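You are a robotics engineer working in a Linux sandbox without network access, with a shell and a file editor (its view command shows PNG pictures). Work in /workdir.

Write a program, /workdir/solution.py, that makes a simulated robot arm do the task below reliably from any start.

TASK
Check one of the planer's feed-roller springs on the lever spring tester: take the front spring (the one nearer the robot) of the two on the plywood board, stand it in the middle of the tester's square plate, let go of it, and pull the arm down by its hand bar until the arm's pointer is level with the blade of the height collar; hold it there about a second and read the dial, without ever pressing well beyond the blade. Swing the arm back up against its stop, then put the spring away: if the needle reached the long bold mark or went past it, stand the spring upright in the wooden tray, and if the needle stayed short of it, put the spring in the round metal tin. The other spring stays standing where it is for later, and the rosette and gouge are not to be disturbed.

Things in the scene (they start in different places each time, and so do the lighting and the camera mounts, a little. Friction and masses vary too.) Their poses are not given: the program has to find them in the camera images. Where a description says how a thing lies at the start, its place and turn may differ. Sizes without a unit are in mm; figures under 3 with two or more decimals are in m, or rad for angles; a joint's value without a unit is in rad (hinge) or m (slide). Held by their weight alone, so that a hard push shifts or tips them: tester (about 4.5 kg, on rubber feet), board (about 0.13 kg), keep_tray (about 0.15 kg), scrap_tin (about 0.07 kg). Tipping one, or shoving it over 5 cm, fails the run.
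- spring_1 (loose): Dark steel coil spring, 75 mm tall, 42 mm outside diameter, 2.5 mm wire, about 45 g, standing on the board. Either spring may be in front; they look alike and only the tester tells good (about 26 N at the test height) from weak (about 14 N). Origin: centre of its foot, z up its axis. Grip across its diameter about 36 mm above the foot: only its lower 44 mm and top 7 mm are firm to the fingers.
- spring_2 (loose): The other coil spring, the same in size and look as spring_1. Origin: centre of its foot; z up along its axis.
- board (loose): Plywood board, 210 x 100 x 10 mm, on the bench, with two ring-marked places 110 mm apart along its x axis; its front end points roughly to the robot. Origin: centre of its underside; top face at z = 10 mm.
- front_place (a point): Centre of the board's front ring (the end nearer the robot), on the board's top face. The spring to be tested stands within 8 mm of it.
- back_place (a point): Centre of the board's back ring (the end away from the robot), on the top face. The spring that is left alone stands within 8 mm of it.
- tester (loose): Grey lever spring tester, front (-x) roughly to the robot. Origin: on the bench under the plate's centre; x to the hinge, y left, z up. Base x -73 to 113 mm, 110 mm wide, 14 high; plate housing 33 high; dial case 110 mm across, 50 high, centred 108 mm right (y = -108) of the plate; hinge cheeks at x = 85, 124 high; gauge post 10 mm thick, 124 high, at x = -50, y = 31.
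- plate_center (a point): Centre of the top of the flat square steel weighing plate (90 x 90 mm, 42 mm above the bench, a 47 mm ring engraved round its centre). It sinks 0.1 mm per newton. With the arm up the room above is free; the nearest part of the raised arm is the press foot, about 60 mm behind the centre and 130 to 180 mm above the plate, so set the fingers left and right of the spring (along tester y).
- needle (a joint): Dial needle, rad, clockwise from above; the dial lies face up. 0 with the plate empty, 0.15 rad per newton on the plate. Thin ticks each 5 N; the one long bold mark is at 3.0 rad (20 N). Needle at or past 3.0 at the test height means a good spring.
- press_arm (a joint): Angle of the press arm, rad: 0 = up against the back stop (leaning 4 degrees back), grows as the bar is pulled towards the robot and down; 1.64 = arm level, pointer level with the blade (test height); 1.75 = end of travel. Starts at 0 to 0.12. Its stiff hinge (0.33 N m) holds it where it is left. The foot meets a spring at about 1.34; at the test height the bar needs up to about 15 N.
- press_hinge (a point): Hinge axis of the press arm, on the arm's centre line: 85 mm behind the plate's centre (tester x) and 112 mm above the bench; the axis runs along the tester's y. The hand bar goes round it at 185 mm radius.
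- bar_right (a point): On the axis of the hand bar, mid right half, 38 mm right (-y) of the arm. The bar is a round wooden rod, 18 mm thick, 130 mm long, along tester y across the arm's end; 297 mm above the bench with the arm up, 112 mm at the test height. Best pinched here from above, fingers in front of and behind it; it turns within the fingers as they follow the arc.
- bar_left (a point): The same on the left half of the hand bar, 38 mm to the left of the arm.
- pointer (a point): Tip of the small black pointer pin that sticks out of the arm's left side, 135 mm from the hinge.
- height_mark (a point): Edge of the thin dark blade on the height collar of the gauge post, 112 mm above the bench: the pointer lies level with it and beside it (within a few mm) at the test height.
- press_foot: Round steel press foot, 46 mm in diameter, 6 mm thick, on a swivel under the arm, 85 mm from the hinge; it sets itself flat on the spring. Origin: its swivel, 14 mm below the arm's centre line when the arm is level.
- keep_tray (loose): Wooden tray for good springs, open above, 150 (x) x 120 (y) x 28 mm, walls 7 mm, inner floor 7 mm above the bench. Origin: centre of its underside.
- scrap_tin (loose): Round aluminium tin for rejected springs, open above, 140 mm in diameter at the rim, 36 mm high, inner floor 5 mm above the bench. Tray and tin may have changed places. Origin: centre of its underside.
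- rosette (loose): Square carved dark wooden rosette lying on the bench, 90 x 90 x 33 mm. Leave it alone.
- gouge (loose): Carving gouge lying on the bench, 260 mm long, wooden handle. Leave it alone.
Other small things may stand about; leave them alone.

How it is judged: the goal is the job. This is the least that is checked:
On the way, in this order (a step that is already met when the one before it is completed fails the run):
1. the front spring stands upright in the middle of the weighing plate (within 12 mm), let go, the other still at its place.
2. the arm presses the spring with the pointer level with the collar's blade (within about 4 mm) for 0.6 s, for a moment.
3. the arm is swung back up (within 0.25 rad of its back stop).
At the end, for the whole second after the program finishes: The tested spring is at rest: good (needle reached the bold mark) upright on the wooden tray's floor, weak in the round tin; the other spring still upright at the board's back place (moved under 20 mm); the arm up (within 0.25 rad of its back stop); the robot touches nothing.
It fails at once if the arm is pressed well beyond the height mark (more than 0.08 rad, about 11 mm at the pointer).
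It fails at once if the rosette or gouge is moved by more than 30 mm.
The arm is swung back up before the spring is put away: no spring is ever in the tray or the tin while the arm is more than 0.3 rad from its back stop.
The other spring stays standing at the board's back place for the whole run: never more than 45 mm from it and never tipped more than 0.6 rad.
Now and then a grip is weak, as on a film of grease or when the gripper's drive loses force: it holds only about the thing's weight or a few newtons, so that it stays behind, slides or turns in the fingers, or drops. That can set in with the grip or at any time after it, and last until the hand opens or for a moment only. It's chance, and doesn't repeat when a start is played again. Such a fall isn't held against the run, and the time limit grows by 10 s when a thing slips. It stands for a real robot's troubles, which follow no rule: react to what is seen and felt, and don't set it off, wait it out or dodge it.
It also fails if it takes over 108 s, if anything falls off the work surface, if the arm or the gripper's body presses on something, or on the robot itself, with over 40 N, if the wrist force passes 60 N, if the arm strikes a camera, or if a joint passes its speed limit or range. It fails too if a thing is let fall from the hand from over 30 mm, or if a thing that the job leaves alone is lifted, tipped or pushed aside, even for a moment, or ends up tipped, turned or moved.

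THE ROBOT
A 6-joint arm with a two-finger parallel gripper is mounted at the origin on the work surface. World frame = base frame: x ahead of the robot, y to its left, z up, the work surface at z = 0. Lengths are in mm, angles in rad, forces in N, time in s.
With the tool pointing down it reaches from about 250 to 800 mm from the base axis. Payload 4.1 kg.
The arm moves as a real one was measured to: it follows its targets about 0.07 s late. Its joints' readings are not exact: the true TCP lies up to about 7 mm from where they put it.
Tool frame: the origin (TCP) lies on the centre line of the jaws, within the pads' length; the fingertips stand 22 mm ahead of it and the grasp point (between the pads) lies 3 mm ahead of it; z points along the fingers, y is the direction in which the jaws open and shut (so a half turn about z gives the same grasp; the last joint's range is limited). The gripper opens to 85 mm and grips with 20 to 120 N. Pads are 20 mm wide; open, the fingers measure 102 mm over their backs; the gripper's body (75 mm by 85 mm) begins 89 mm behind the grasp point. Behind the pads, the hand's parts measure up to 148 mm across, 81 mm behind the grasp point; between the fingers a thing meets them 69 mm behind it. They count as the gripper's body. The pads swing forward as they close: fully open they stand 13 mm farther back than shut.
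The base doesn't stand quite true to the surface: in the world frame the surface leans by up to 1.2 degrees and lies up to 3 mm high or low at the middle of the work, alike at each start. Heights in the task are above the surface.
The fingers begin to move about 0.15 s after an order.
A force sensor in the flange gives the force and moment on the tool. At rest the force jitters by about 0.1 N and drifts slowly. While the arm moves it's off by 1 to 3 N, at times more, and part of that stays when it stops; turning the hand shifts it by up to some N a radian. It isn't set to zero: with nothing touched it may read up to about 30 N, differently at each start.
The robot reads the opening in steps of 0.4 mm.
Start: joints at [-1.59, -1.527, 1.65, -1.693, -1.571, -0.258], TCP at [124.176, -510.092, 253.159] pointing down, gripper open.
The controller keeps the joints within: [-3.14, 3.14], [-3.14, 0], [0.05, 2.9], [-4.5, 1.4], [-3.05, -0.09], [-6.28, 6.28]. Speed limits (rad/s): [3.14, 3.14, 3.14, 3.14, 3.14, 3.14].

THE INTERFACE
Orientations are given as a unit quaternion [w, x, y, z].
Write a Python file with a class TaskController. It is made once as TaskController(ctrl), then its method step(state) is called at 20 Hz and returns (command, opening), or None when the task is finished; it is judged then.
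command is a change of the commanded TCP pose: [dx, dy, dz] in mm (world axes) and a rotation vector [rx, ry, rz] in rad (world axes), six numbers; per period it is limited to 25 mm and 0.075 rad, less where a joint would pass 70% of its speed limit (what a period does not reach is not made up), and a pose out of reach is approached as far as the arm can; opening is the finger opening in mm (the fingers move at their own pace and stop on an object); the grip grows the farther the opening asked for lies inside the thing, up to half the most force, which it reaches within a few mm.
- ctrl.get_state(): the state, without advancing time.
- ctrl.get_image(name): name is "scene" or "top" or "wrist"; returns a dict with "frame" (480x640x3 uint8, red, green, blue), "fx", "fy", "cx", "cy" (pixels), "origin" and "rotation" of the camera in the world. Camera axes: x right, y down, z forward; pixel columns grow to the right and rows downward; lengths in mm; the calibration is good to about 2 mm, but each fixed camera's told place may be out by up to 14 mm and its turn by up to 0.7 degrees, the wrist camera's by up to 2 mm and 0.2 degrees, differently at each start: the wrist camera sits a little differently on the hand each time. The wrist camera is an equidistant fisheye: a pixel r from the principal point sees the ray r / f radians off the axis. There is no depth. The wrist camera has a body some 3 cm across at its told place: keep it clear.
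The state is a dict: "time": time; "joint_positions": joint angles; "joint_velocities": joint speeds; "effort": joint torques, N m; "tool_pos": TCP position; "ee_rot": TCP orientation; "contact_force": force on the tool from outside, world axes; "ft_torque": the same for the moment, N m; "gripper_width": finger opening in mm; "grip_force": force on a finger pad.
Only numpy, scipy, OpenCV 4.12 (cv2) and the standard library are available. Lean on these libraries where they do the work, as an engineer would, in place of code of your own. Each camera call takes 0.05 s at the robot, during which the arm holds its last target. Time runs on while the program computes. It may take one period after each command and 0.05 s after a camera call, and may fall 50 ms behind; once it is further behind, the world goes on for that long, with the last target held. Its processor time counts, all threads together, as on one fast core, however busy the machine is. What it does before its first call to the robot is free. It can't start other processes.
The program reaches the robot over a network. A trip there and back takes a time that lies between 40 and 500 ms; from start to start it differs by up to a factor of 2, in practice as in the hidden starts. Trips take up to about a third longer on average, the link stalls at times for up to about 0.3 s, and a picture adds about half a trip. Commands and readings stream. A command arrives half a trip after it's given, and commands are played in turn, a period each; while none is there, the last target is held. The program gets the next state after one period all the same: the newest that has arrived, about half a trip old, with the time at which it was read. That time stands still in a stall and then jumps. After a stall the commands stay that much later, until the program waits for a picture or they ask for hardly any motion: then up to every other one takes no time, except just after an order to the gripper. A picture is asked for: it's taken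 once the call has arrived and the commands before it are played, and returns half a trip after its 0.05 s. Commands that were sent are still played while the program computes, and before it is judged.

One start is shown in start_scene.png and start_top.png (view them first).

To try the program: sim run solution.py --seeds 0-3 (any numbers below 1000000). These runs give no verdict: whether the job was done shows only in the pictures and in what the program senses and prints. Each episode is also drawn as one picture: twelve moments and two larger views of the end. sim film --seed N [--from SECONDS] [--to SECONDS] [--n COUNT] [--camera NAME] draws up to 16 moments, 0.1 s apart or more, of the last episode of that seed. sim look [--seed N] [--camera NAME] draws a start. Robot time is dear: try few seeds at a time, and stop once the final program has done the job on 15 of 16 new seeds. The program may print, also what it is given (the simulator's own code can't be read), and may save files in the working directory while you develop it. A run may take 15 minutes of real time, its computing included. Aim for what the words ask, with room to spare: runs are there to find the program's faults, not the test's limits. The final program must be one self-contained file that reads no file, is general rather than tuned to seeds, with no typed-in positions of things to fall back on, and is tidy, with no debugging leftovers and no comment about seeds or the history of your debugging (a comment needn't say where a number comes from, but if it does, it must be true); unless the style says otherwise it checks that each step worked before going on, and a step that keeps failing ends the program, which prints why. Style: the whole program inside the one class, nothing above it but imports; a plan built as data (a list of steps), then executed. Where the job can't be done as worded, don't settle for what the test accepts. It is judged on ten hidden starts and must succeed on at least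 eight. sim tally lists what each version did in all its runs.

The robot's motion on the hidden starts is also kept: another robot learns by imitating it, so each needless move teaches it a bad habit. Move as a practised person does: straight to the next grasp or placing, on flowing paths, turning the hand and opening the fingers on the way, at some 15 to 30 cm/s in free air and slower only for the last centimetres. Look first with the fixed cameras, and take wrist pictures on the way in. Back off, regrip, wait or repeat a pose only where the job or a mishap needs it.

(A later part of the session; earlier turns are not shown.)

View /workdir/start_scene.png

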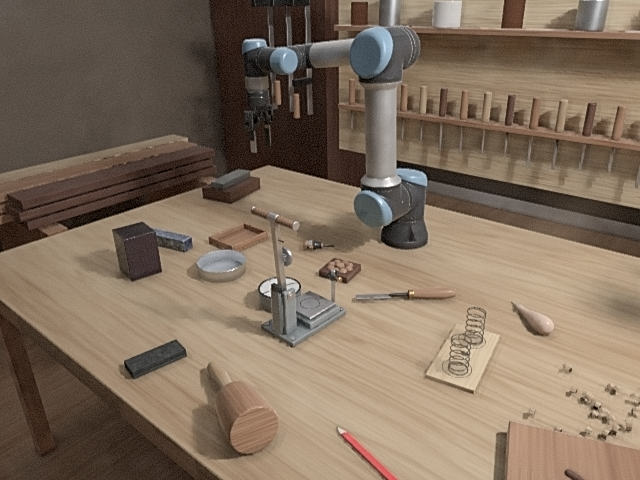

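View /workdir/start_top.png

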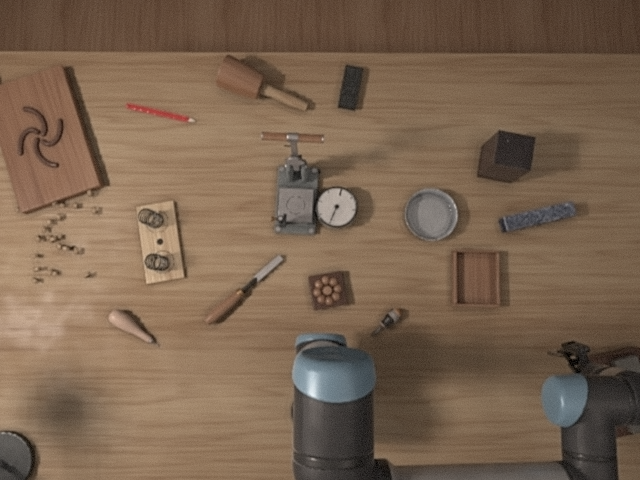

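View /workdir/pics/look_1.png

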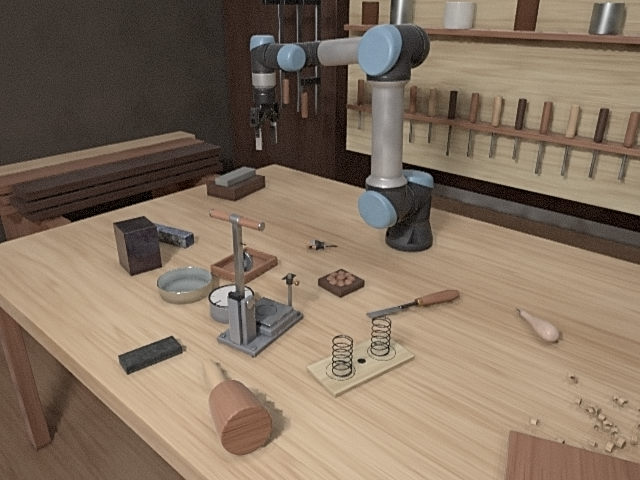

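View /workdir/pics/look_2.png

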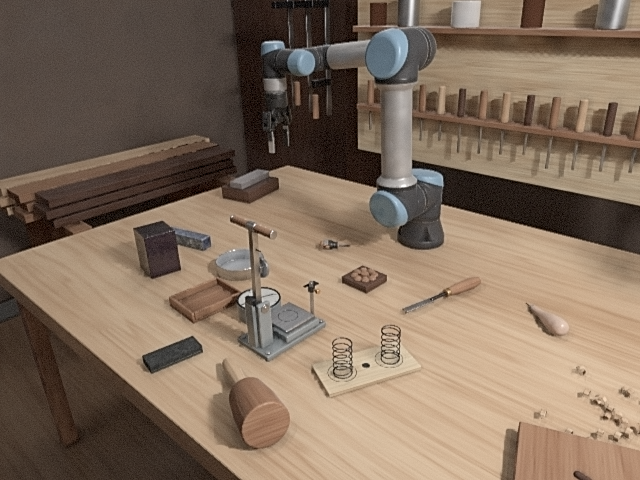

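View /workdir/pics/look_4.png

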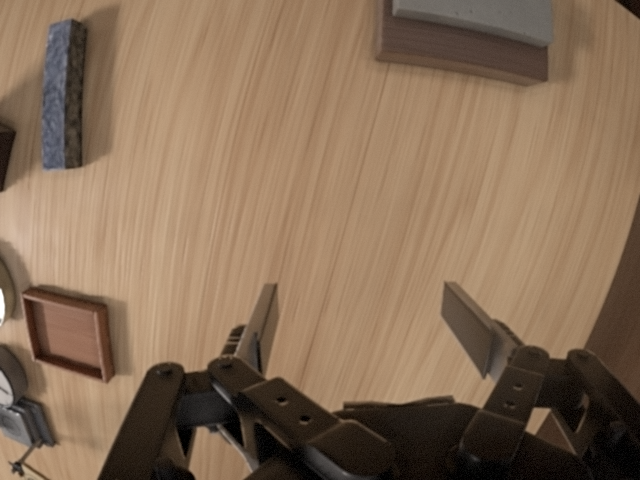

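```bash
cd /workdir; mkdir -p data dev; cat > dev/cap.py <<'E'
import numpy as np, pickle, os, time
class TaskController:
    def __init__(s, ctrl):
        s.c=ctrl
    def step(s, st):
        d={'st':st}
        for n in ('top','scene','wrist'):
            d[n]=s.c.get_image(n); print(n, s.c.get_state()['time'])
        k=len([f for f in os.listdir('/workdir/data') if f.startswith('cap')])
        pickle.dump(d,open('/workdir/data/cap%02d.pkl'%k,'wb'))
        if k==0:
            print(st)
            for n in ('top','scene','wrist'): print({a:b for a,b in d[n].items() if a!='frame'})
        return None
E
time sim run dev/cap.py --seeds 0-0; ls data pics
```

```text
seed 0: ran (2.07 s)
  peaks (forces smoothed over 0.04 s; joint_speed as a share of its limit): {'wrist_N': 0.01, 'joint_speed': 0.0}
  printed:
    top 0.1833
    scene 0.4417
    wrist 0.7083
    {'time': 0.0, 'joint_positions': array([-1.590096, -1.527096,  1.649604, -1.6932  , -1.5708  , -0.258108]), 'joint_velocities': array([ 0.00050579, -0.0001725 , -0.00029962, -0.00106216, -0.00013459,
            0.00010988]), 'effort': array([-3.44956518e-01, -2.44991045e+01, -2.29694853e+01, -2.57437300e+00,
           -2.17795807e-02,  1.94580250e-02]), 'tool_pos': array([ 124.17810772, -510.09034689,  253.15471571]), 'ee_rot': array([-4.05239163e-05,  7.86303039e-01, -6.17841022e-01, -3.28968897e-05]), 'contact_force': array([  4.24899175,   7.96219962, -13.32364747]), 'ft_torque': array([ 0.27181164, -0.0163468 ,  0.07751876]), 'grip_force': 0.0, 'gripper_width': 85.34400000000001}
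    {'fx': 489.81281093624233, 'fy': 489.81281093624233, 'cx': 322.6930602717837, 'cy': 242.0182229769294, 'origin': array([ 276.79986967,   -9.844784  , 1318.92798883]), 'rotation': array([ 0.05550383, -0.70030855,  0.70995605, -0.0494941 ])}
    {'fx': 523.9653444486235, 'fy': 523.9653444486235, 'cx': 325.5363209752516, 'cy': 234.26037636613808, 'origin': array([1306.30030225,  804.03181939,  755.4512477 ]), 'rotation': array([-0.22166626,  0.33919851,  0.7764303 , -0.4826639 ])}
    {'fx': 371.64829954431775, 'fy': 371.64829954431775, 'cx': 319.2147013991909, 'cy': 243.46252343090924, 'origin': array([ 164.8812155 , -576.00516309,  419.5708431 ]), 'rotation': array([-0.01519616, -0.11791751,  0.9853849 ,  0.12198824])}
1 run
data:
cap00.pkl

pics:
look_1.png
look_2.png
look_3.png
look_4.png

real	0m5.355s
user	0m0.022s
sys	0m0.004s
```

```bash
cd /workdir; sim run dev/cap.py --seeds 1-15 | grep -E "seed|wrist 0|wrist 1"; cat > dev/m.py <<'E'
import pickle,cv2,numpy as np,glob
fs=sorted(glob.glob('data/cap*.pkl'))
ims=[pickle.load(open(f,'rb'))['top']['frame'][40:360,80:560,::-1] for f in fs]
for k in range(2):
  I=ims[8*k:8*k+8]+[np.zeros_like(ims[0])]
  cv2.imwrite('pics/m%d.png'%k,np.vstack([np.hstack(I[i*3:i*3+3]) for i in range(3)]))
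E
python3 dev/m.py
```

View /workdir/pics/m0.png

View /workdir/pics/m1.png

```text
seed 1: ran (1.94 s)
    wrist 0.5833
seed 2: ran (1.97 s)
    wrist 0.6167
seed 3: ran (1.91 s)
    wrist 0.5583
seed 4: ran (2.04 s)
    wrist 0.675
seed 5: ran (2.1 s)
    wrist 0.7333
seed 6: ran (2.23 s)
    wrist 0.8333
seed 7: ran (1.94 s)
    wrist 0.5917
seed 8: ran (2.33 s)
    wrist 0.9417
seed 9: ran (2.27 s)
    wrist 0.875
seed 10: ran (2.07 s)
    wrist 0.7
seed 11: ran (2.03 s)
    wrist 0.6667
seed 12: ran (2.33 s)
    wrist 0.925
seed 13: ran (2.18 s)
    wrist 0.8083
seed 14: ran (2.08 s)
    wrist 0.7167
seed 15: ran (2.26 s)
    wrist 0.8667
```

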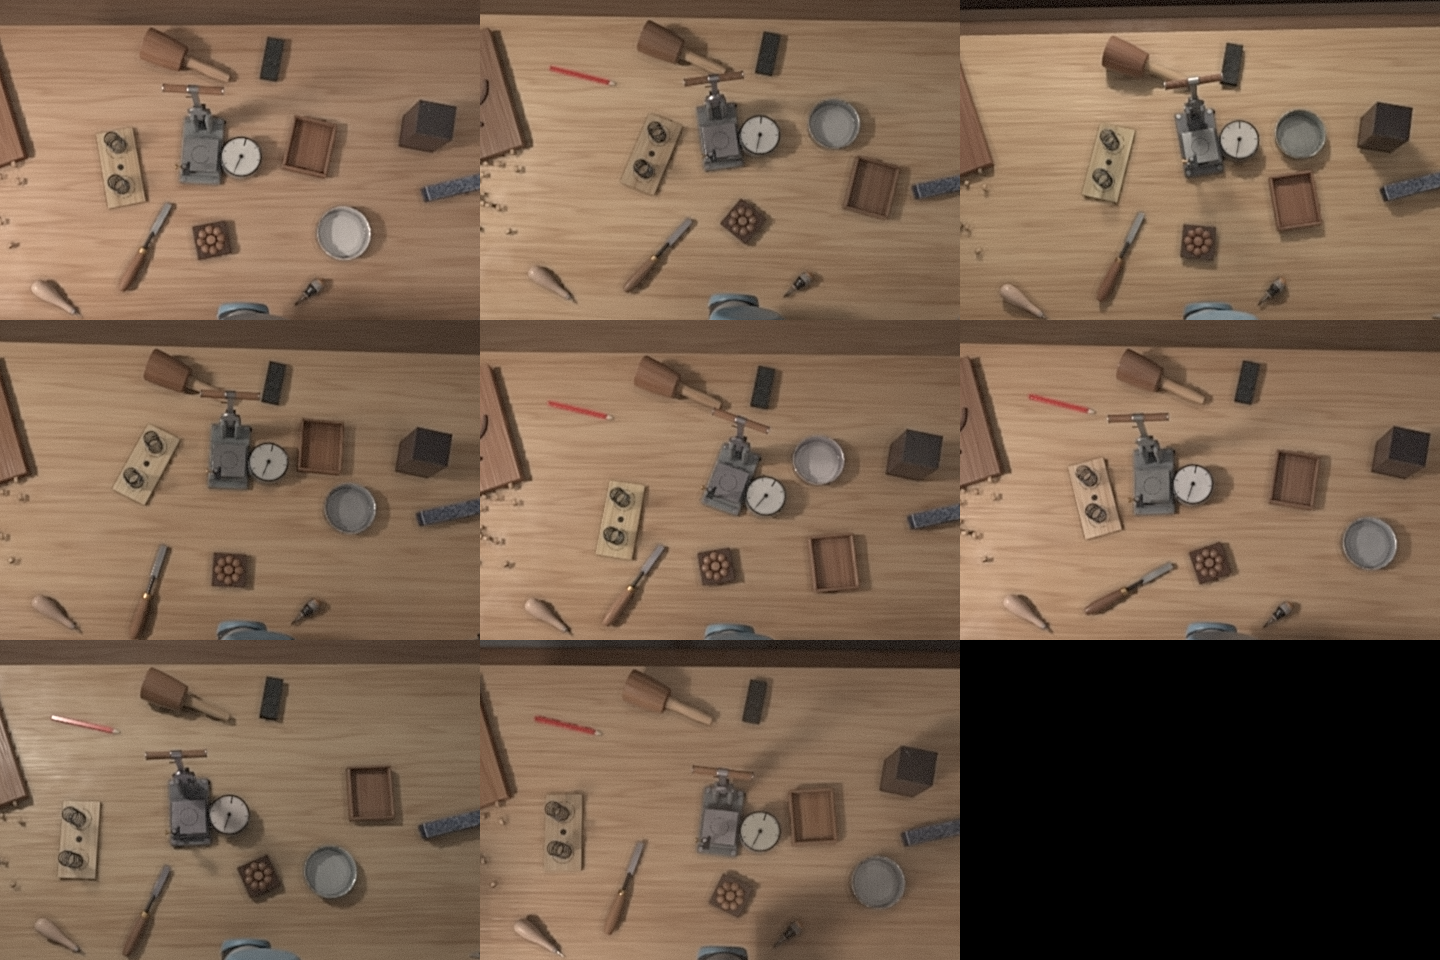

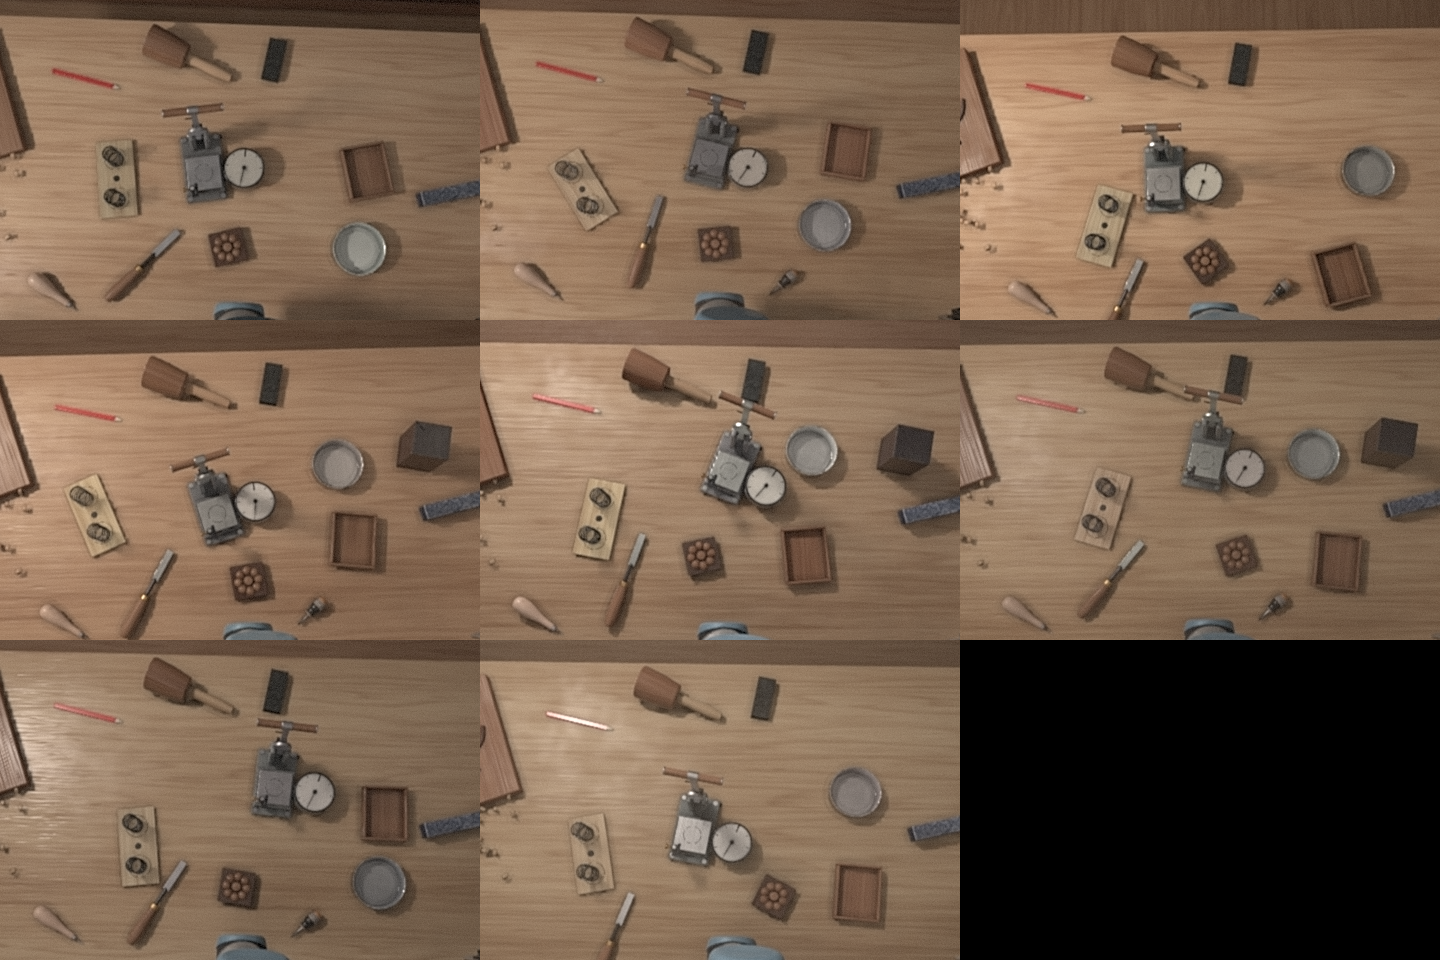

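```bash
cd /workdir; cat > dev/z.py <<'E'
import pickle,cv2,numpy as np,glob
d=pickle.load(open('data/cap01.pkl','rb'))
a=cv2.resize(d['top']['frame'][100:280,190:510,::-1],None,fx=4,fy=4,interpolation=cv2.INTER_CUBIC)
b=cv2.resize(d['scene']['frame'][195:405,130:450,::-1],None,fx=4,fy=4,interpolation=cv2.INTER_CUBIC)
cv2.imwrite('pics/z.png',np.vstack([a,b]))
from scipy.spatial.transform import Rotation as R
for f in sorted(glob.glob('data/cap*.pkl')):
    d=pickle.load(open(f,'rb')); st=d['st']; w=d['wrist']
    Rt=R.from_quat(st['ee_rot'],scalar_first=True); Rw=R.from_quat(w['rotation'],scalar_first=True)
    print(Rt.inv().apply(w['origin']-st['tool_pos']).round(1),(Rt.inv()*Rw).as_matrix().round(2).tolist(),round(w['fx']),d['top']['origin'].round(),round(d['top']['fx']))
E
python3 dev/z.py
```

View /workdir/pics/z.png

```text
[  73.7  -24.  -166.4] [[-0.0, -0.97, -0.24], [1.0, -0.0, 0.0], [-0.0, -0.24, 0.97]] 372 [ 277.  -10. 1319.] 490
[  73.7  -24.  -166.4] [[-0.0, -0.97, -0.24], [1.0, -0.0, 0.0], [-0.0, -0.24, 0.97]] 372 [ 280.    0. 1347.] 490
[  73.7  -24.  -166.4] [[-0.0, -0.97, -0.24], [1.0, -0.0, 0.0], [-0.0, -0.24, 0.97]] 372 [ 249.    4. 1334.] 490
[  73.7  -24.  -166.4] [[-0.0, -0.97, -0.24], [1.0, -0.0, 0.0], [-0.0, -0.24, 0.97]] 372 [ 268.   17. 1348.] 490
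[  73.7  -24.  -166.4] [[-0.0, -0.97, -0.24], [1.0, -0.0, 0.0], [-0.0, -0.24, 0.97]] 372 [ 252.  -11. 1333.] 490
[  73.7  -24.  -166.4] [[-0.0, -0.97, -0.24], [1.0, -0.0, 0.0], [-0.0, -0.24, 0.97]] 372 [ 244.  -10. 1319.] 490
[  73.7  -24.  -166.4] [[-0.0, -0.97, -0.24], [1.0, -0.0, 0.0], [-0.0, -0.24, 0.97]] 372 [ 263.   13. 1324.] 490
[  73.7  -24.  -166.4] [[-0.0, -0.97, -0.24], [1.0, -0.0, 0.0], [-0.0, -0.24, 0.97]] 372 [ 287.  -11. 1332.] 490
[  73.7  -24.  -166.4] [[-0.0, -0.97, -0.24], [1.0, -0.0, 0.0], [-0.0, -0.24, 0.97]] 372 [ 285.    6. 1336.] 490
[  73.7  -24.  -166.4] [[-0.0, -0.97, -0.24], [1.0, -0.0, 0.0], [-0.0, -0.24, 0.97]] 372 [ 291.  -14. 1346.] 490
[  73.7  -24.  -166.4] [[-0.0, -0.97, -0.24], [1.0, -0.0, 0.0], [-0.0, -0.24, 0.97]] 372 [ 256.   -7. 1347.] 490
[  73.7  -24.  -166.4] [[-0.0, -0.97, -0.24], [1.0, -0.0, 0.0], [-0.0, -0.24, 0.97]] 372 [ 269.    5. 1342.] 490
[  73.7  -24.  -166.4] [[-0.0, -0.97, -0.24], [1.0, -0.0, 0.0], [-0.0, -0.24, 0.97]] 372 [ 269.    9. 1328.] 490
[  73.7  -24.  -166.4] [[-0.0, -0.97, -0.24], [1.0, -0.0, 0.0], [-0.0, -0.24, 0.97]] 372 [2.870e+02 1.000e+00 1.347e+03] 490
[  73.7  -24.  -166.4] [[-0.0, -0.97, -0.24], [1.0, -0.0, 0.0], [-0.0, -0.24, 0.97]] 372 [ 283.    8. 1335.] 490
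[  73.7  -24.  -166.4] [[-0.0, -0.97, -0.24], [1.0, -0.0, 0.0], [-0.0, -0.24, 0.97]] 372 [ 265.    4. 1345.] 490
```

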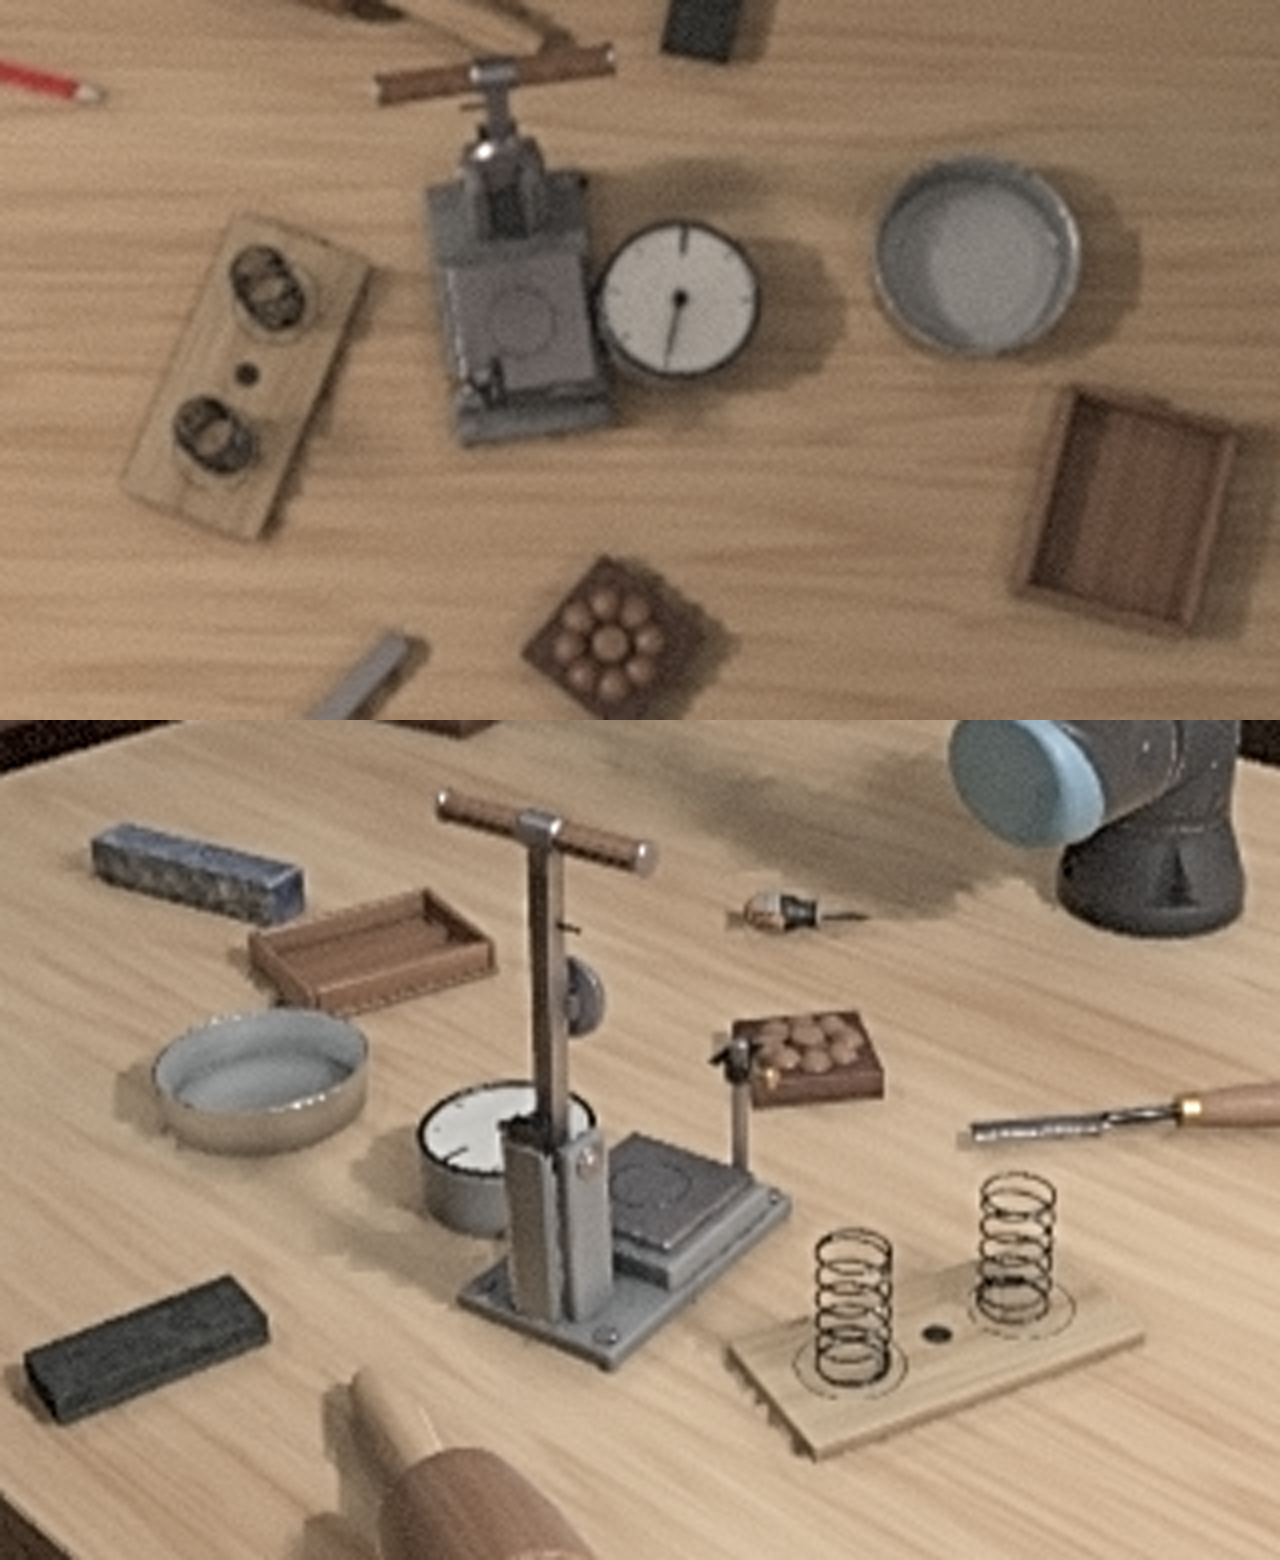

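```bash
cd /workdir; cat > dev/top.py <<'E'
import numpy as np, cv2, pickle, glob, time
from scipy.spatial.transform import Rotation
class V:
    CELL=3.0
    def project(self, pic, pts):
        c=(np.asarray(pts,float)-pic['origin'])@pic['R']
        if pic['fisheye']:
            r=np.hypot(c[...,0],c[...,1])+1e-9
            k=np.arctan2(r,c[...,2])/r
        else: k=1/c[...,2]
        return np.stack([pic['cx']+pic['fx']*k*c[...,0],pic['cy']+pic['fy']*k*c[...,1]],-1)
    def sample(self,img,uv):
        uv=uv.astype(np.float32)
        return cv2.remap(img,uv[...,0],uv[...,1],cv2.INTER_LINEAR,borderMode=cv2.BORDER_REPLICATE)
    def survey(self,pic):
        xs=np.arange(150,900,self.CELL); ys=np.arange(-650,650,self.CELL)
        gx,gy=np.meshgrid(xs,ys,indexing='ij')
        reach=(np.hypot(gx,gy)>250)&(np.hypot(gx,gy)<800)
        rgb=np.log(cv2.GaussianBlur(pic['frame'].astype(np.float32),(0,0),.6)+8)
        def plan(img,z): return self.sample(img,self.project(pic,np.dstack([gx,gy,np.full_like(gx,z)])))
        def relative(img):
            small=cv2.resize(img,None,fx=1/8,fy=1/8,interpolation=cv2.INTER_AREA)
            from scipy.ndimage import median_filter
            return img-cv2.resize(median_filter(small,15),img.shape[::-1])
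        lum=rgb.mean(2); grey=np.clip(relative(rgb[...,2]-rgb[...,0]),0,.3)/.3
        red=relative(rgb[...,0]-rgb[...,1])
        kx,ky=np.meshgrid(*[np.arange(-36,37)*self.CELL]*2,indexing='ij'); kr=np.hypot(kx,ky)
        def mean(img,m): return cv2.filter2D(img,-1,(m/m.sum()).astype(np.float32))
        def peak(s):
            s=np.where(reach,s,-9); i=np.unravel_index(s.argmax(),s.shape); return np.array([gx[i],gy[i]]),s[i]
        L=plan(lum,50); G=plan(grey,40)
        dial,sd=peak((mean(L,kr<45)-mean(L,abs(kr-53)<2.5))*mean(G,kr<45))
        near=np.hypot(gx-dial[0],gy-dial[1])<240
        px,py,g=gx[near]-dial[0],gy[near]-dial[1],plan(grey,20)[near]
        yaws=np.radians(np.arange(-60,61,1.5)); sc=[]
        for a in yaws:
            u=px*np.cos(a)+py*np.sin(a); v=py*np.cos(a)-px*np.sin(a)-108
            sc.append((g-.5)[(abs(u-20)<93)&(abs(v)<55)].mean())
        yaw=yaws[np.argmax(sc)]
        tester=dial+108*np.array([-np.sin(yaw),np.cos(yaw)])
        G=plan(grey,30)
        s=mean(G,kr<66)-mean(G,(kr>74)&(kr<86))
        s[(np.hypot(gx-dial[0],gy-dial[1])<100)|(np.hypot(gx-tester[0],gy-tester[1])<110)]=-9
        s=s+ .3*np.clip(mean(plan(relative(lum),30),kr<60)+.4,-1,0)*5
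        tin,st=peak(s)
        W=plan(np.clip(red/.12,-1,1)+np.clip(-relative(lum)/.3,-1,1)*.5,28)
        best=(-9,)
        for a in np.radians(np.arange(-90,90,6)):
            u=kx*np.cos(a)+ky*np.sin(a); v=ky*np.cos(a)-kx*np.sin(a); d=np.maximum(abs(u)-75,abs(v)-60)
            m1=(d<0)&(d>-25); m2=(d>2)&(d<14)
            p,s=peak(cv2.filter2D(W,-1,(m1/m1.sum()-m2/m2.sum()).astype(np.float32)))
            if s>best[0]: best=(s,p,a)
        dark=cv2.morphologyEx(lum,cv2.MORPH_BLACKHAT,cv2.getStructuringElement(cv2.MORPH_ELLIPSE,(11,11)))
        coil=np.mean([plan(dark,z) for z in (15,35,55,80)],0)
        coil=mean(coil,abs(kr-19)<4)-mean(coil,abs(kr-42)<4)
        D=plan(lum,10); dot=mean(D,abs(kr-15)<3)-mean(D,kr<5)
        coil=cv2.dilate(coil,np.ones((5,5)))
        bb=(-9,)
        for a in np.radians(np.arange(-90,90,4)):
            du,dv=np.round(55/self.CELL*np.array([np.cos(a),np.sin(a)])).astype(int)
            c1,c2=np.roll(coil,(du,dv),(0,1)),np.roll(coil,(-du,-dv),(0,1))
            p,s=peak(np.minimum(np.minimum(c1,c2),dot*.5)+.1*(c1+c2+dot))
            if s>bb[0]: bb=(s,p,a)
        return dict(tester=(tester,yaw,sd,max(sc)),tin=(tin,0,st),tray=(best[1],best[2],best[0]),board=(bb[1],bb[2],bb[0]))
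def prep(p,fish=False):
    p=dict(p); p['R']=Rotation.from_quat(p['rotation'],scalar_first=True).as_matrix(); p['fisheye']=fish; return p
if __name__=='__main__':
    cv2.setNumThreads(1)
    v=V(); ims=[]
    for f in sorted(glob.glob('data/cap*.pkl')):
        pic=prep(pickle.load(open(f,'rb'))['top']); t=time.process_time(); r=v.survey(pic)
        print(round(time.process_time()-t,2),{k:(x[0].round().tolist(),round(np.degrees(x[1])),*[round(float(q),2) for q in x[2:]]) for k,x in r.items()})
        im=pic['frame'][...,::-1].copy()
        for k,(x0,x1,h,z) in dict(tester=(-73,113,55,14),tin=(-70,70,70,36),tray=(-75,75,60,28),board=(-105,105,50,10)).items():
            p,a=r[k][:2]; P=np.array([[x0,-h,z],[x1,-h,z],[x1,h,z],[x0,h,z]])@Rotation.from_euler('z',a).as_matrix().T+[*p,0]
            cv2.polylines(im,[v.project(pic,P).round().astype(np.int32)],True,(0,255,0))
        ims.append(im[90:370,120:520])
    cv2.imwrite('pics/m0.png',np.vstack([np.hstack(ims[i*4:i*4+4]) for i in range(4)]))
E
python3 dev/top.py
```

View /workdir/pics/m0.png

```text
0.46 {'tester': ([599.0, 112.0], -4, 0.71, 0.46), 'tin': ([384.0, -263.0], 0, 0.93), 'tray': ([618.0, -185.0], -12, 0.93), 'board': ([576.0, 334.0], 2, 0.36)}
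0.31 {'tester': ([613.0, 33.0], 7, 0.65, 0.42), 'tin': ([669.0, -278.0], 0, 0.88), 'tray': ([492.0, -377.0], -12, 0.75), 'board': ([579.0, 226.0], -18, 0.48)}
0.29 {'tester': ([607.0, 30.0], 7, 0.65, 0.42), 'tin': ([642.0, -248.0], 0, 0.92), 'tray': ([456.0, -221.0], 6, 1.06), 'board': ([579.0, 286.0], -14, 0.47)}
0.3 {'tester': ([648.0, 43.0], -3, 0.66, 0.46), 'tin': ([522.0, -293.0], 0, 0.92), 'tray': ([696.0, -212.0], -6, 0.86), 'board': ([642.0, 274.0], -34, 0.44)}
0.3 {'tester': ([570.0, 12.0], -21, 0.71, 0.46), 'tin': ([639.0, -236.0], 0, 0.92), 'tray': ([354.0, -275.0], 6, 0.72), 'board': ([474.0, 307.0], -14, 0.49)}
0.3 {'tester': ([558.0, 166.0], 3, 0.73, 0.46), 'tin': ([423.0, -416.0], 0, 0.92), 'tray': ([591.0, -218.0], -6, 0.83), 'board': ([528.0, 328.0], 14, 0.39)}
0.29 {'tester': ([522.0, 145.0], 2, 0.53, 0.41), 'tin': ([372.0, -230.0], 0, 0.91), 'tray': ([582.0, -344.0], 0, 0.76), 'board': ([474.0, 445.0], -6, 0.39)}
0.28 {'tester': ([506.0, 6.0], -6, 0.44, 0.37), 'tin': ([366.0, -419.0], 0, 0.9), 'tray': ([546.0, -251.0], 6, 0.67), 'board': ([489.0, 433.0], 2, 0.31)}
0.29 {'tester': ([538.0, 93.0], 7, 0.65, 0.45), 'tin': ([345.0, -329.0], 0, 0.91), 'tray': ([552.0, -344.0], 12, 0.74), 'board': ([522.0, 331.0], 2, 0.41)}
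0.29 {'tester': ([556.0, 40.0], -14, 0.55, 0.44), 'tin': ([381.0, -278.0], 0, 0.92), 'tray': ([582.0, -338.0], -6, 0.82), 'board': ([465.0, 388.0], 26, 0.24)}
0.29 {'tester': ([501.0, 133.0], 2, 0.7, 0.45), 'tin': ([537.0, -428.0], 0, 0.94), 'tray': ([252.0, -332.0], 12, 0.7), 'board': ([393.0, 298.0], -18, 0.65)}
0.28 {'tester': ([506.0, 81.0], 15, 0.66, 0.46), 'tin': ([639.0, -257.0], 0, 0.92), 'tray': ([420.0, -290.0], -6, 0.6), 'board': ([519.0, 421.0], 22, 0.3)}
0.29 {'tester': ([599.0, -4.0], -22, 0.7, 0.44), 'tin': ([663.0, -236.0], 0, 0.93), 'tray': ([372.0, -215.0], 6, 0.89), 'board': ([477.0, 346.0], -18, 0.45)}
0.29 {'tester': ([637.0, 13.0], -14, 0.51, 0.42), 'tin': ([654.0, -287.0], 0, 0.91), 'tray': ([357.0, -335.0], -6, 0.69), 'board': ([516.0, 298.0], -22, 0.41)}
0.3 {'tester': ([587.0, -69.0], -6, 0.71, 0.44), 'tin': ([339.0, -356.0], 0, 0.93), 'tray': ([525.0, -365.0], 0, 0.78), 'board': ([423.0, 295.0], 2, 0.52)}
0.3 {'tester': ([562.0, 166.0], -60, 0.53, -0.24), 'tin': ([597.0, -329.0], 0, 0.81), 'tray': ([318.0, -326.0], -6, 0.79), 'board': ([417.0, 397.0], 6, 0.33)}
```

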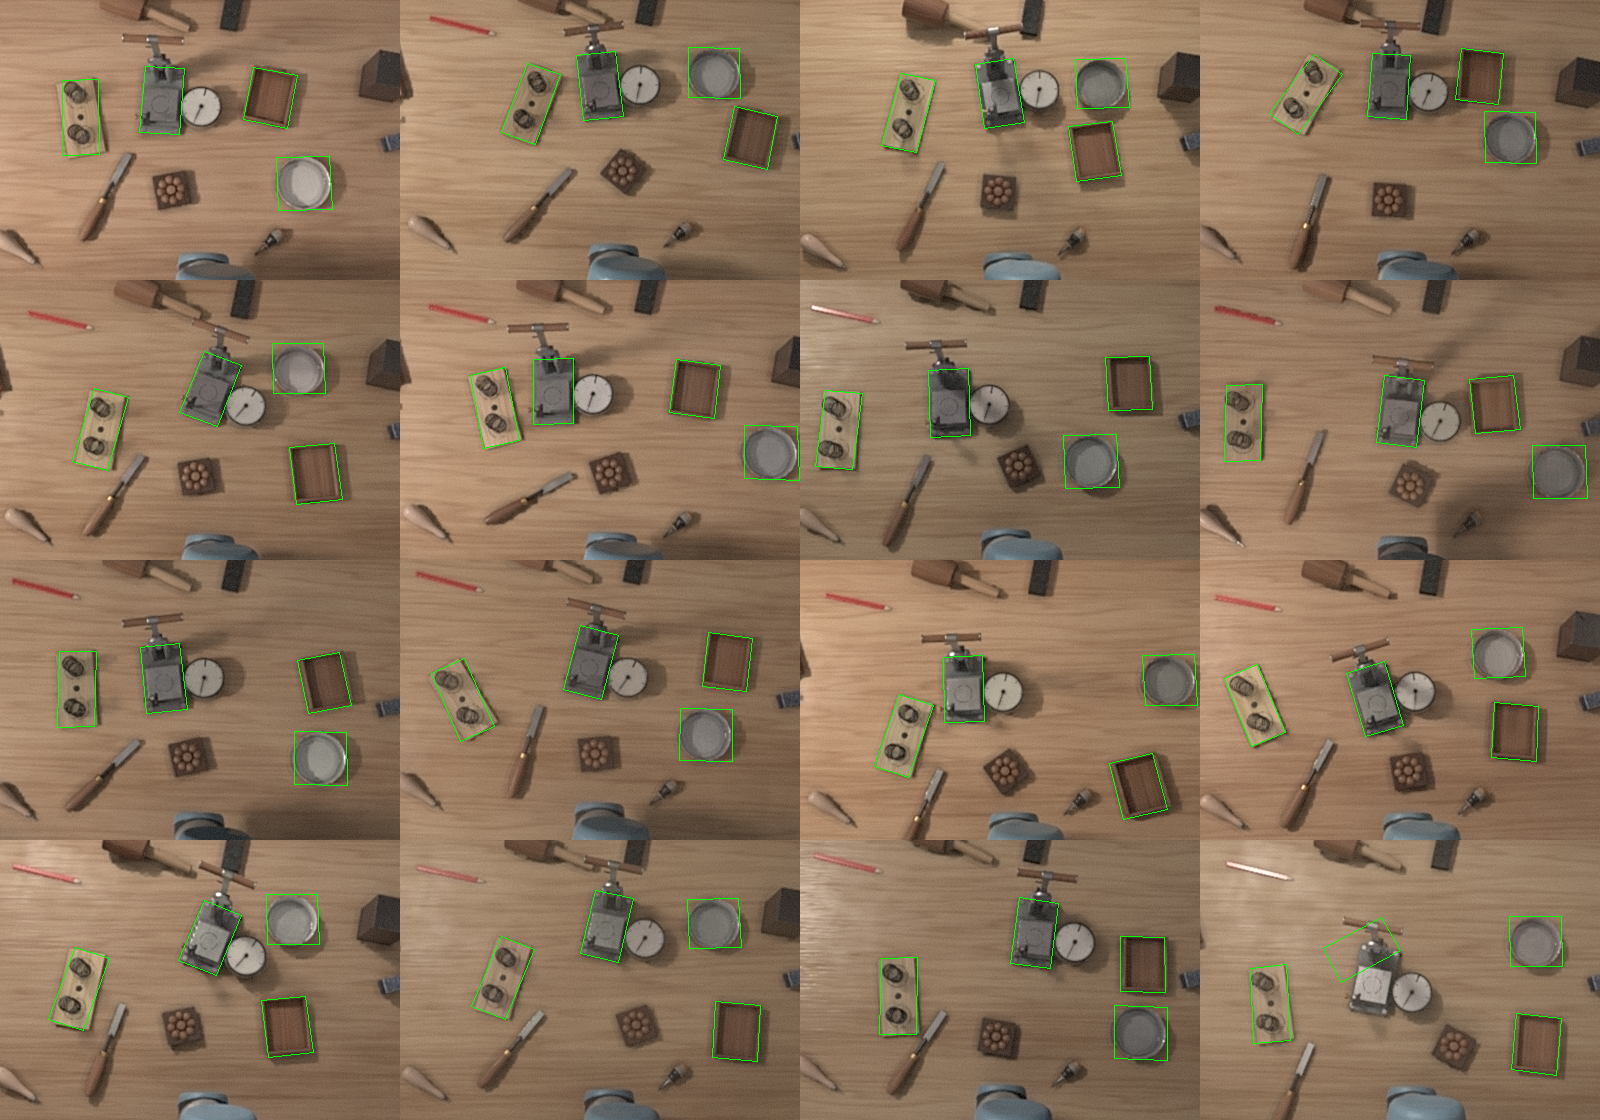

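```bash
cd /workdir; python3 - <<'E'
s=open('dev/top.py').read()
s=s.replace("dial,sd=peak((mean(L,kr<45)-mean(L,abs(kr-53)<2.5))*mean(G,kr<45))",
"""sector=(np.arctan2(ky,kx)//(np.pi/4))%8
        rim=np.min([mean(L,(sector==k)&(abs(kr-40)<6))-mean(L,(sector==k)&(abs(kr-53)<2.5)) for k in range(8)],0)
        hub=mean(L,abs(kr-20)<8)-mean(L,kr<5)
        dial,sd=peak(np.minimum(rim,hub)*mean(G,kr<45))""")
open('dev/top.py','w').write(s)
v=s[:s.index("if __name__")]
open('dev/cap2.py','w').write(v+'''
import os
class TaskController(V):
    def __init__(s,c):
        s.c=c; s.g=s.run(); st=c.get_state(); s.p=st['tool_pos'].copy(); s.R=Rotation.from_quat(st['ee_rot'],scalar_first=True); s.o=85
    def step(s,st):
        s.st=st
        return next(s.g,None)
    def go(s,p,yaw,T):
        R1=Rotation.from_euler('xz',[np.pi,yaw]); rv=(R1*s.R.inv()).as_rotvec(); d=np.array(p)-s.p
        t=np.linspace(0,1,int(T*20)+1); u=np.diff(t*t*(3-2*t))
        for k in u: yield np.r_[d*k,rv*k],s.o
        s.p=np.array(p,float); s.R=R1
    def run(s):
        D={'top':s.c.get_image('top')}; r=s.survey(prep(D['top'])); D['r']=r
        b,ba=r['board'][:2]; t,ta=r['tester'][:2]
        f=b-55*np.array([np.cos(ba),np.sin(ba)]); Rt=Rotation.from_euler('z',ta); t=np.r_[t,0]
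        yield from s.go([400,-50,230],-2.3,2)
        for n,p,y,T in (('A',[*f,150],ta-np.pi,2),('B',t+Rt.apply([-45,0,165]),ta-np.pi,1.5),(None,t+Rt.apply([-45,-38,360]),ta-2.5,1.2),('C',t+Rt.apply([90,-38,360]),ta-np.pi/2,1.2)):
            yield from s.go(p,y,T)
            if n:
                D[n]=s.c.get_image('wrist'); D[n+'2']=s.c.get_image('wrist'); yield np.zeros(6),85
                print(n,s.st['time'],(s.st['tool_pos']-s.p).round(1),(D[n]['origin']-D[n+'2']['origin']).round(2),s.st['joint_positions'].round(2),s.st['contact_force'].round(1))
        k=len([f for f in os.listdir('/workdir/data') if f.startswith('w')])
        pickle.dump(D,open('/workdir/data/w%02d.pkl'%k,'wb'))
''')
E
python3 dev/top.py | cut -c1-60; sim run dev/cap2.py --seeds 0-3
python3 - <<'E'
import pickle,cv2,numpy as np
rows=[]
for k in range(3):
    d=pickle.load(open('/workdir/data/w%02d.pkl'%k,'rb')); rows.append(np.hstack([d[n]['frame'][...,::-1] for n in 'ABC']))
cv2.imwrite('/workdir/pics/m0.png',np.vstack(rows))
E
```

View /workdir/pics/m0.png

```text
0.48 {'tester': ([599.0, 112.0], -4, 0.55, 0.46), 'tin': ([3
0.35 {'tester': ([613.0, 33.0], 7, 0.53, 0.42), 'tin': ([669
0.34 {'tester': ([610.0, 30.0], 7, 0.4, 0.43), 'tin': ([642.
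0.32 {'tester': ([645.0, 40.0], -2, 0.51, 0.47), 'tin': ([52
0.33 {'tester': ([570.0, 12.0], -21, 0.55, 0.46), 'tin': ([6
0.34 {'tester': ([558.0, 166.0], 3, 0.62, 0.46), 'tin': ([42
0.35 {'tester': ([522.0, 145.0], 2, 0.43, 0.41), 'tin': ([37
0.35 {'tester': ([506.0, 6.0], -6, 0.29, 0.37), 'tin': ([366
0.34 {'tester': ([538.0, 93.0], 7, 0.52, 0.45), 'tin': ([345
0.33 {'tester': ([556.0, 39.0], -15, 0.4, 0.44), 'tin': ([38
0.34 {'tester': ([501.0, 133.0], 2, 0.58, 0.45), 'tin': ([53
0.34 {'tester': ([506.0, 81.0], 15, 0.53, 0.46), 'tin': ([63
0.32 {'tester': ([599.0, -7.0], -22, 0.49, 0.45), 'tin': ([6
0.34 {'tester': ([637.0, 10.0], -14, 0.45, 0.42), 'tin': ([6
0.35 {'tester': ([587.0, -69.0], -6, 0.64, 0.44), 'tin': ([3
0.34 {'tester': ([470.0, 113.0], -10, 0.42, 0.31), 'tin': ([
seed 0: ran (11.65 s, 0.38 s of it while the program computed)
  peaks (forces smoothed over 0.04 s; joint_speed as a share of its limit): {'wrist_N': 1.26, 'joint_speed': 0.54}
  printed:
    A 5.1583 [-0.  0.  0.] [-0.45 -1.84  0.29] [ 0.35 -1.25  1.59 -1.91 -1.57  3.57] [  6.8   0.9 -13.7]
    B 7.2333 [-0. -0. -0.] [-0.21  1.49 -0.1 ] [-0.03 -1.38  1.72 -1.91 -1.57  3.19] [  7.1   1.9 -13.5]
    C 10.2167 [-0. -0. -0.] [-2.29 -0.13 -0.07] [-0.1  -1.08  0.8  -1.29 -1.57  1.55] [  5.1   7.4 -13.1]
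seed 1: ran (11.32 s, 0.38 s of it while the program computed)
  peaks (forces smoothed over 0.04 s; joint_speed as a share of its limit): {'wrist_N': 0.99, 'joint_speed': 0.54}
  printed:
    A 5.0417 [-0. -0. -0.] [-0.43 -1.63  0.31] [ 0.29 -1.28  1.63 -1.92 -1.57  3.3 ] [-3.5 -6.7 -3. ]
    B 7.025 [-0. -0.  0.] [-0.27  1.91 -0.11] [-0.2  -1.38  1.72 -1.91 -1.57  2.81] [-3.6 -6.1 -3.2]
    C 9.9167 [-0.  0. -0.] [-2.22 -0.58 -0.08] [-0.19 -1.03  0.73 -1.26 -1.57  1.25] [ 0.5 -7.9 -3.3]
seed 2: ran (11.37 s, 0.38 s of it while the program computed)
  peaks (forces smoothed over 0.04 s; joint_speed as a share of its limit): {'wrist_N': 0.98, 'joint_speed': 0.54}
  printed:
    A 5.0417 [-0.  0. -0.] [-0.74 -1.7   0.28] [ 0.27 -1.13  1.42 -1.86 -1.57  3.44] [ -2.1  -3.7 -11.7]
    B 7.0417 [-0. -0.  0.] [-0.    1.81 -0.1 ] [-0.16 -1.3   1.61 -1.88 -1.57  3.01] [ -1.7  -3.5 -11.9]
    C 9.95 [-0. -0. -0.] [-2.21 -0.26 -0.22] [-0.18 -0.92  0.54 -1.19 -1.57  1.41] [ -0.8  -2.8 -11.5]
seed 3: ran (11.26 s, 0.38 s of it while the program computed)
  peaks (forces smoothed over 0.04 s; joint_speed as a share of its limit): {'wrist_N': 2.64, 'joint_speed': 0.54}
  printed:
    A 4.9833 [-0.  0.  0.] [-0.43 -1.41  0.32] [ 0.2  -1.34  1.7  -1.94 -1.57  3.21] [ 3.1 -1.2  0. ]
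    B 6.9417 [-0. -0.  0.] [-0.29  1.5  -0.11] [-0.19 -1.38  1.71 -1.9  -1.57  2.82] [ 3.4 -0.9  0.3]
    C 9.8583 [ 0. -0. -0.] [-2.23 -0.58 -0.07] [-0.18 -1.02  0.71 -1.26 -1.57  1.26] [ 3.1 -0.2  0.1]
seed 0 drawn, picture: /workdir/pics/film_20_0.png
seed 1 drawn, picture: /workdir/pics/film_20_1.png
seed 2 drawn, picture: /workdir/pics/film_20_2.png
seed 3 drawn, picture: /workdir/pics/film_20_3.png
4 run
```

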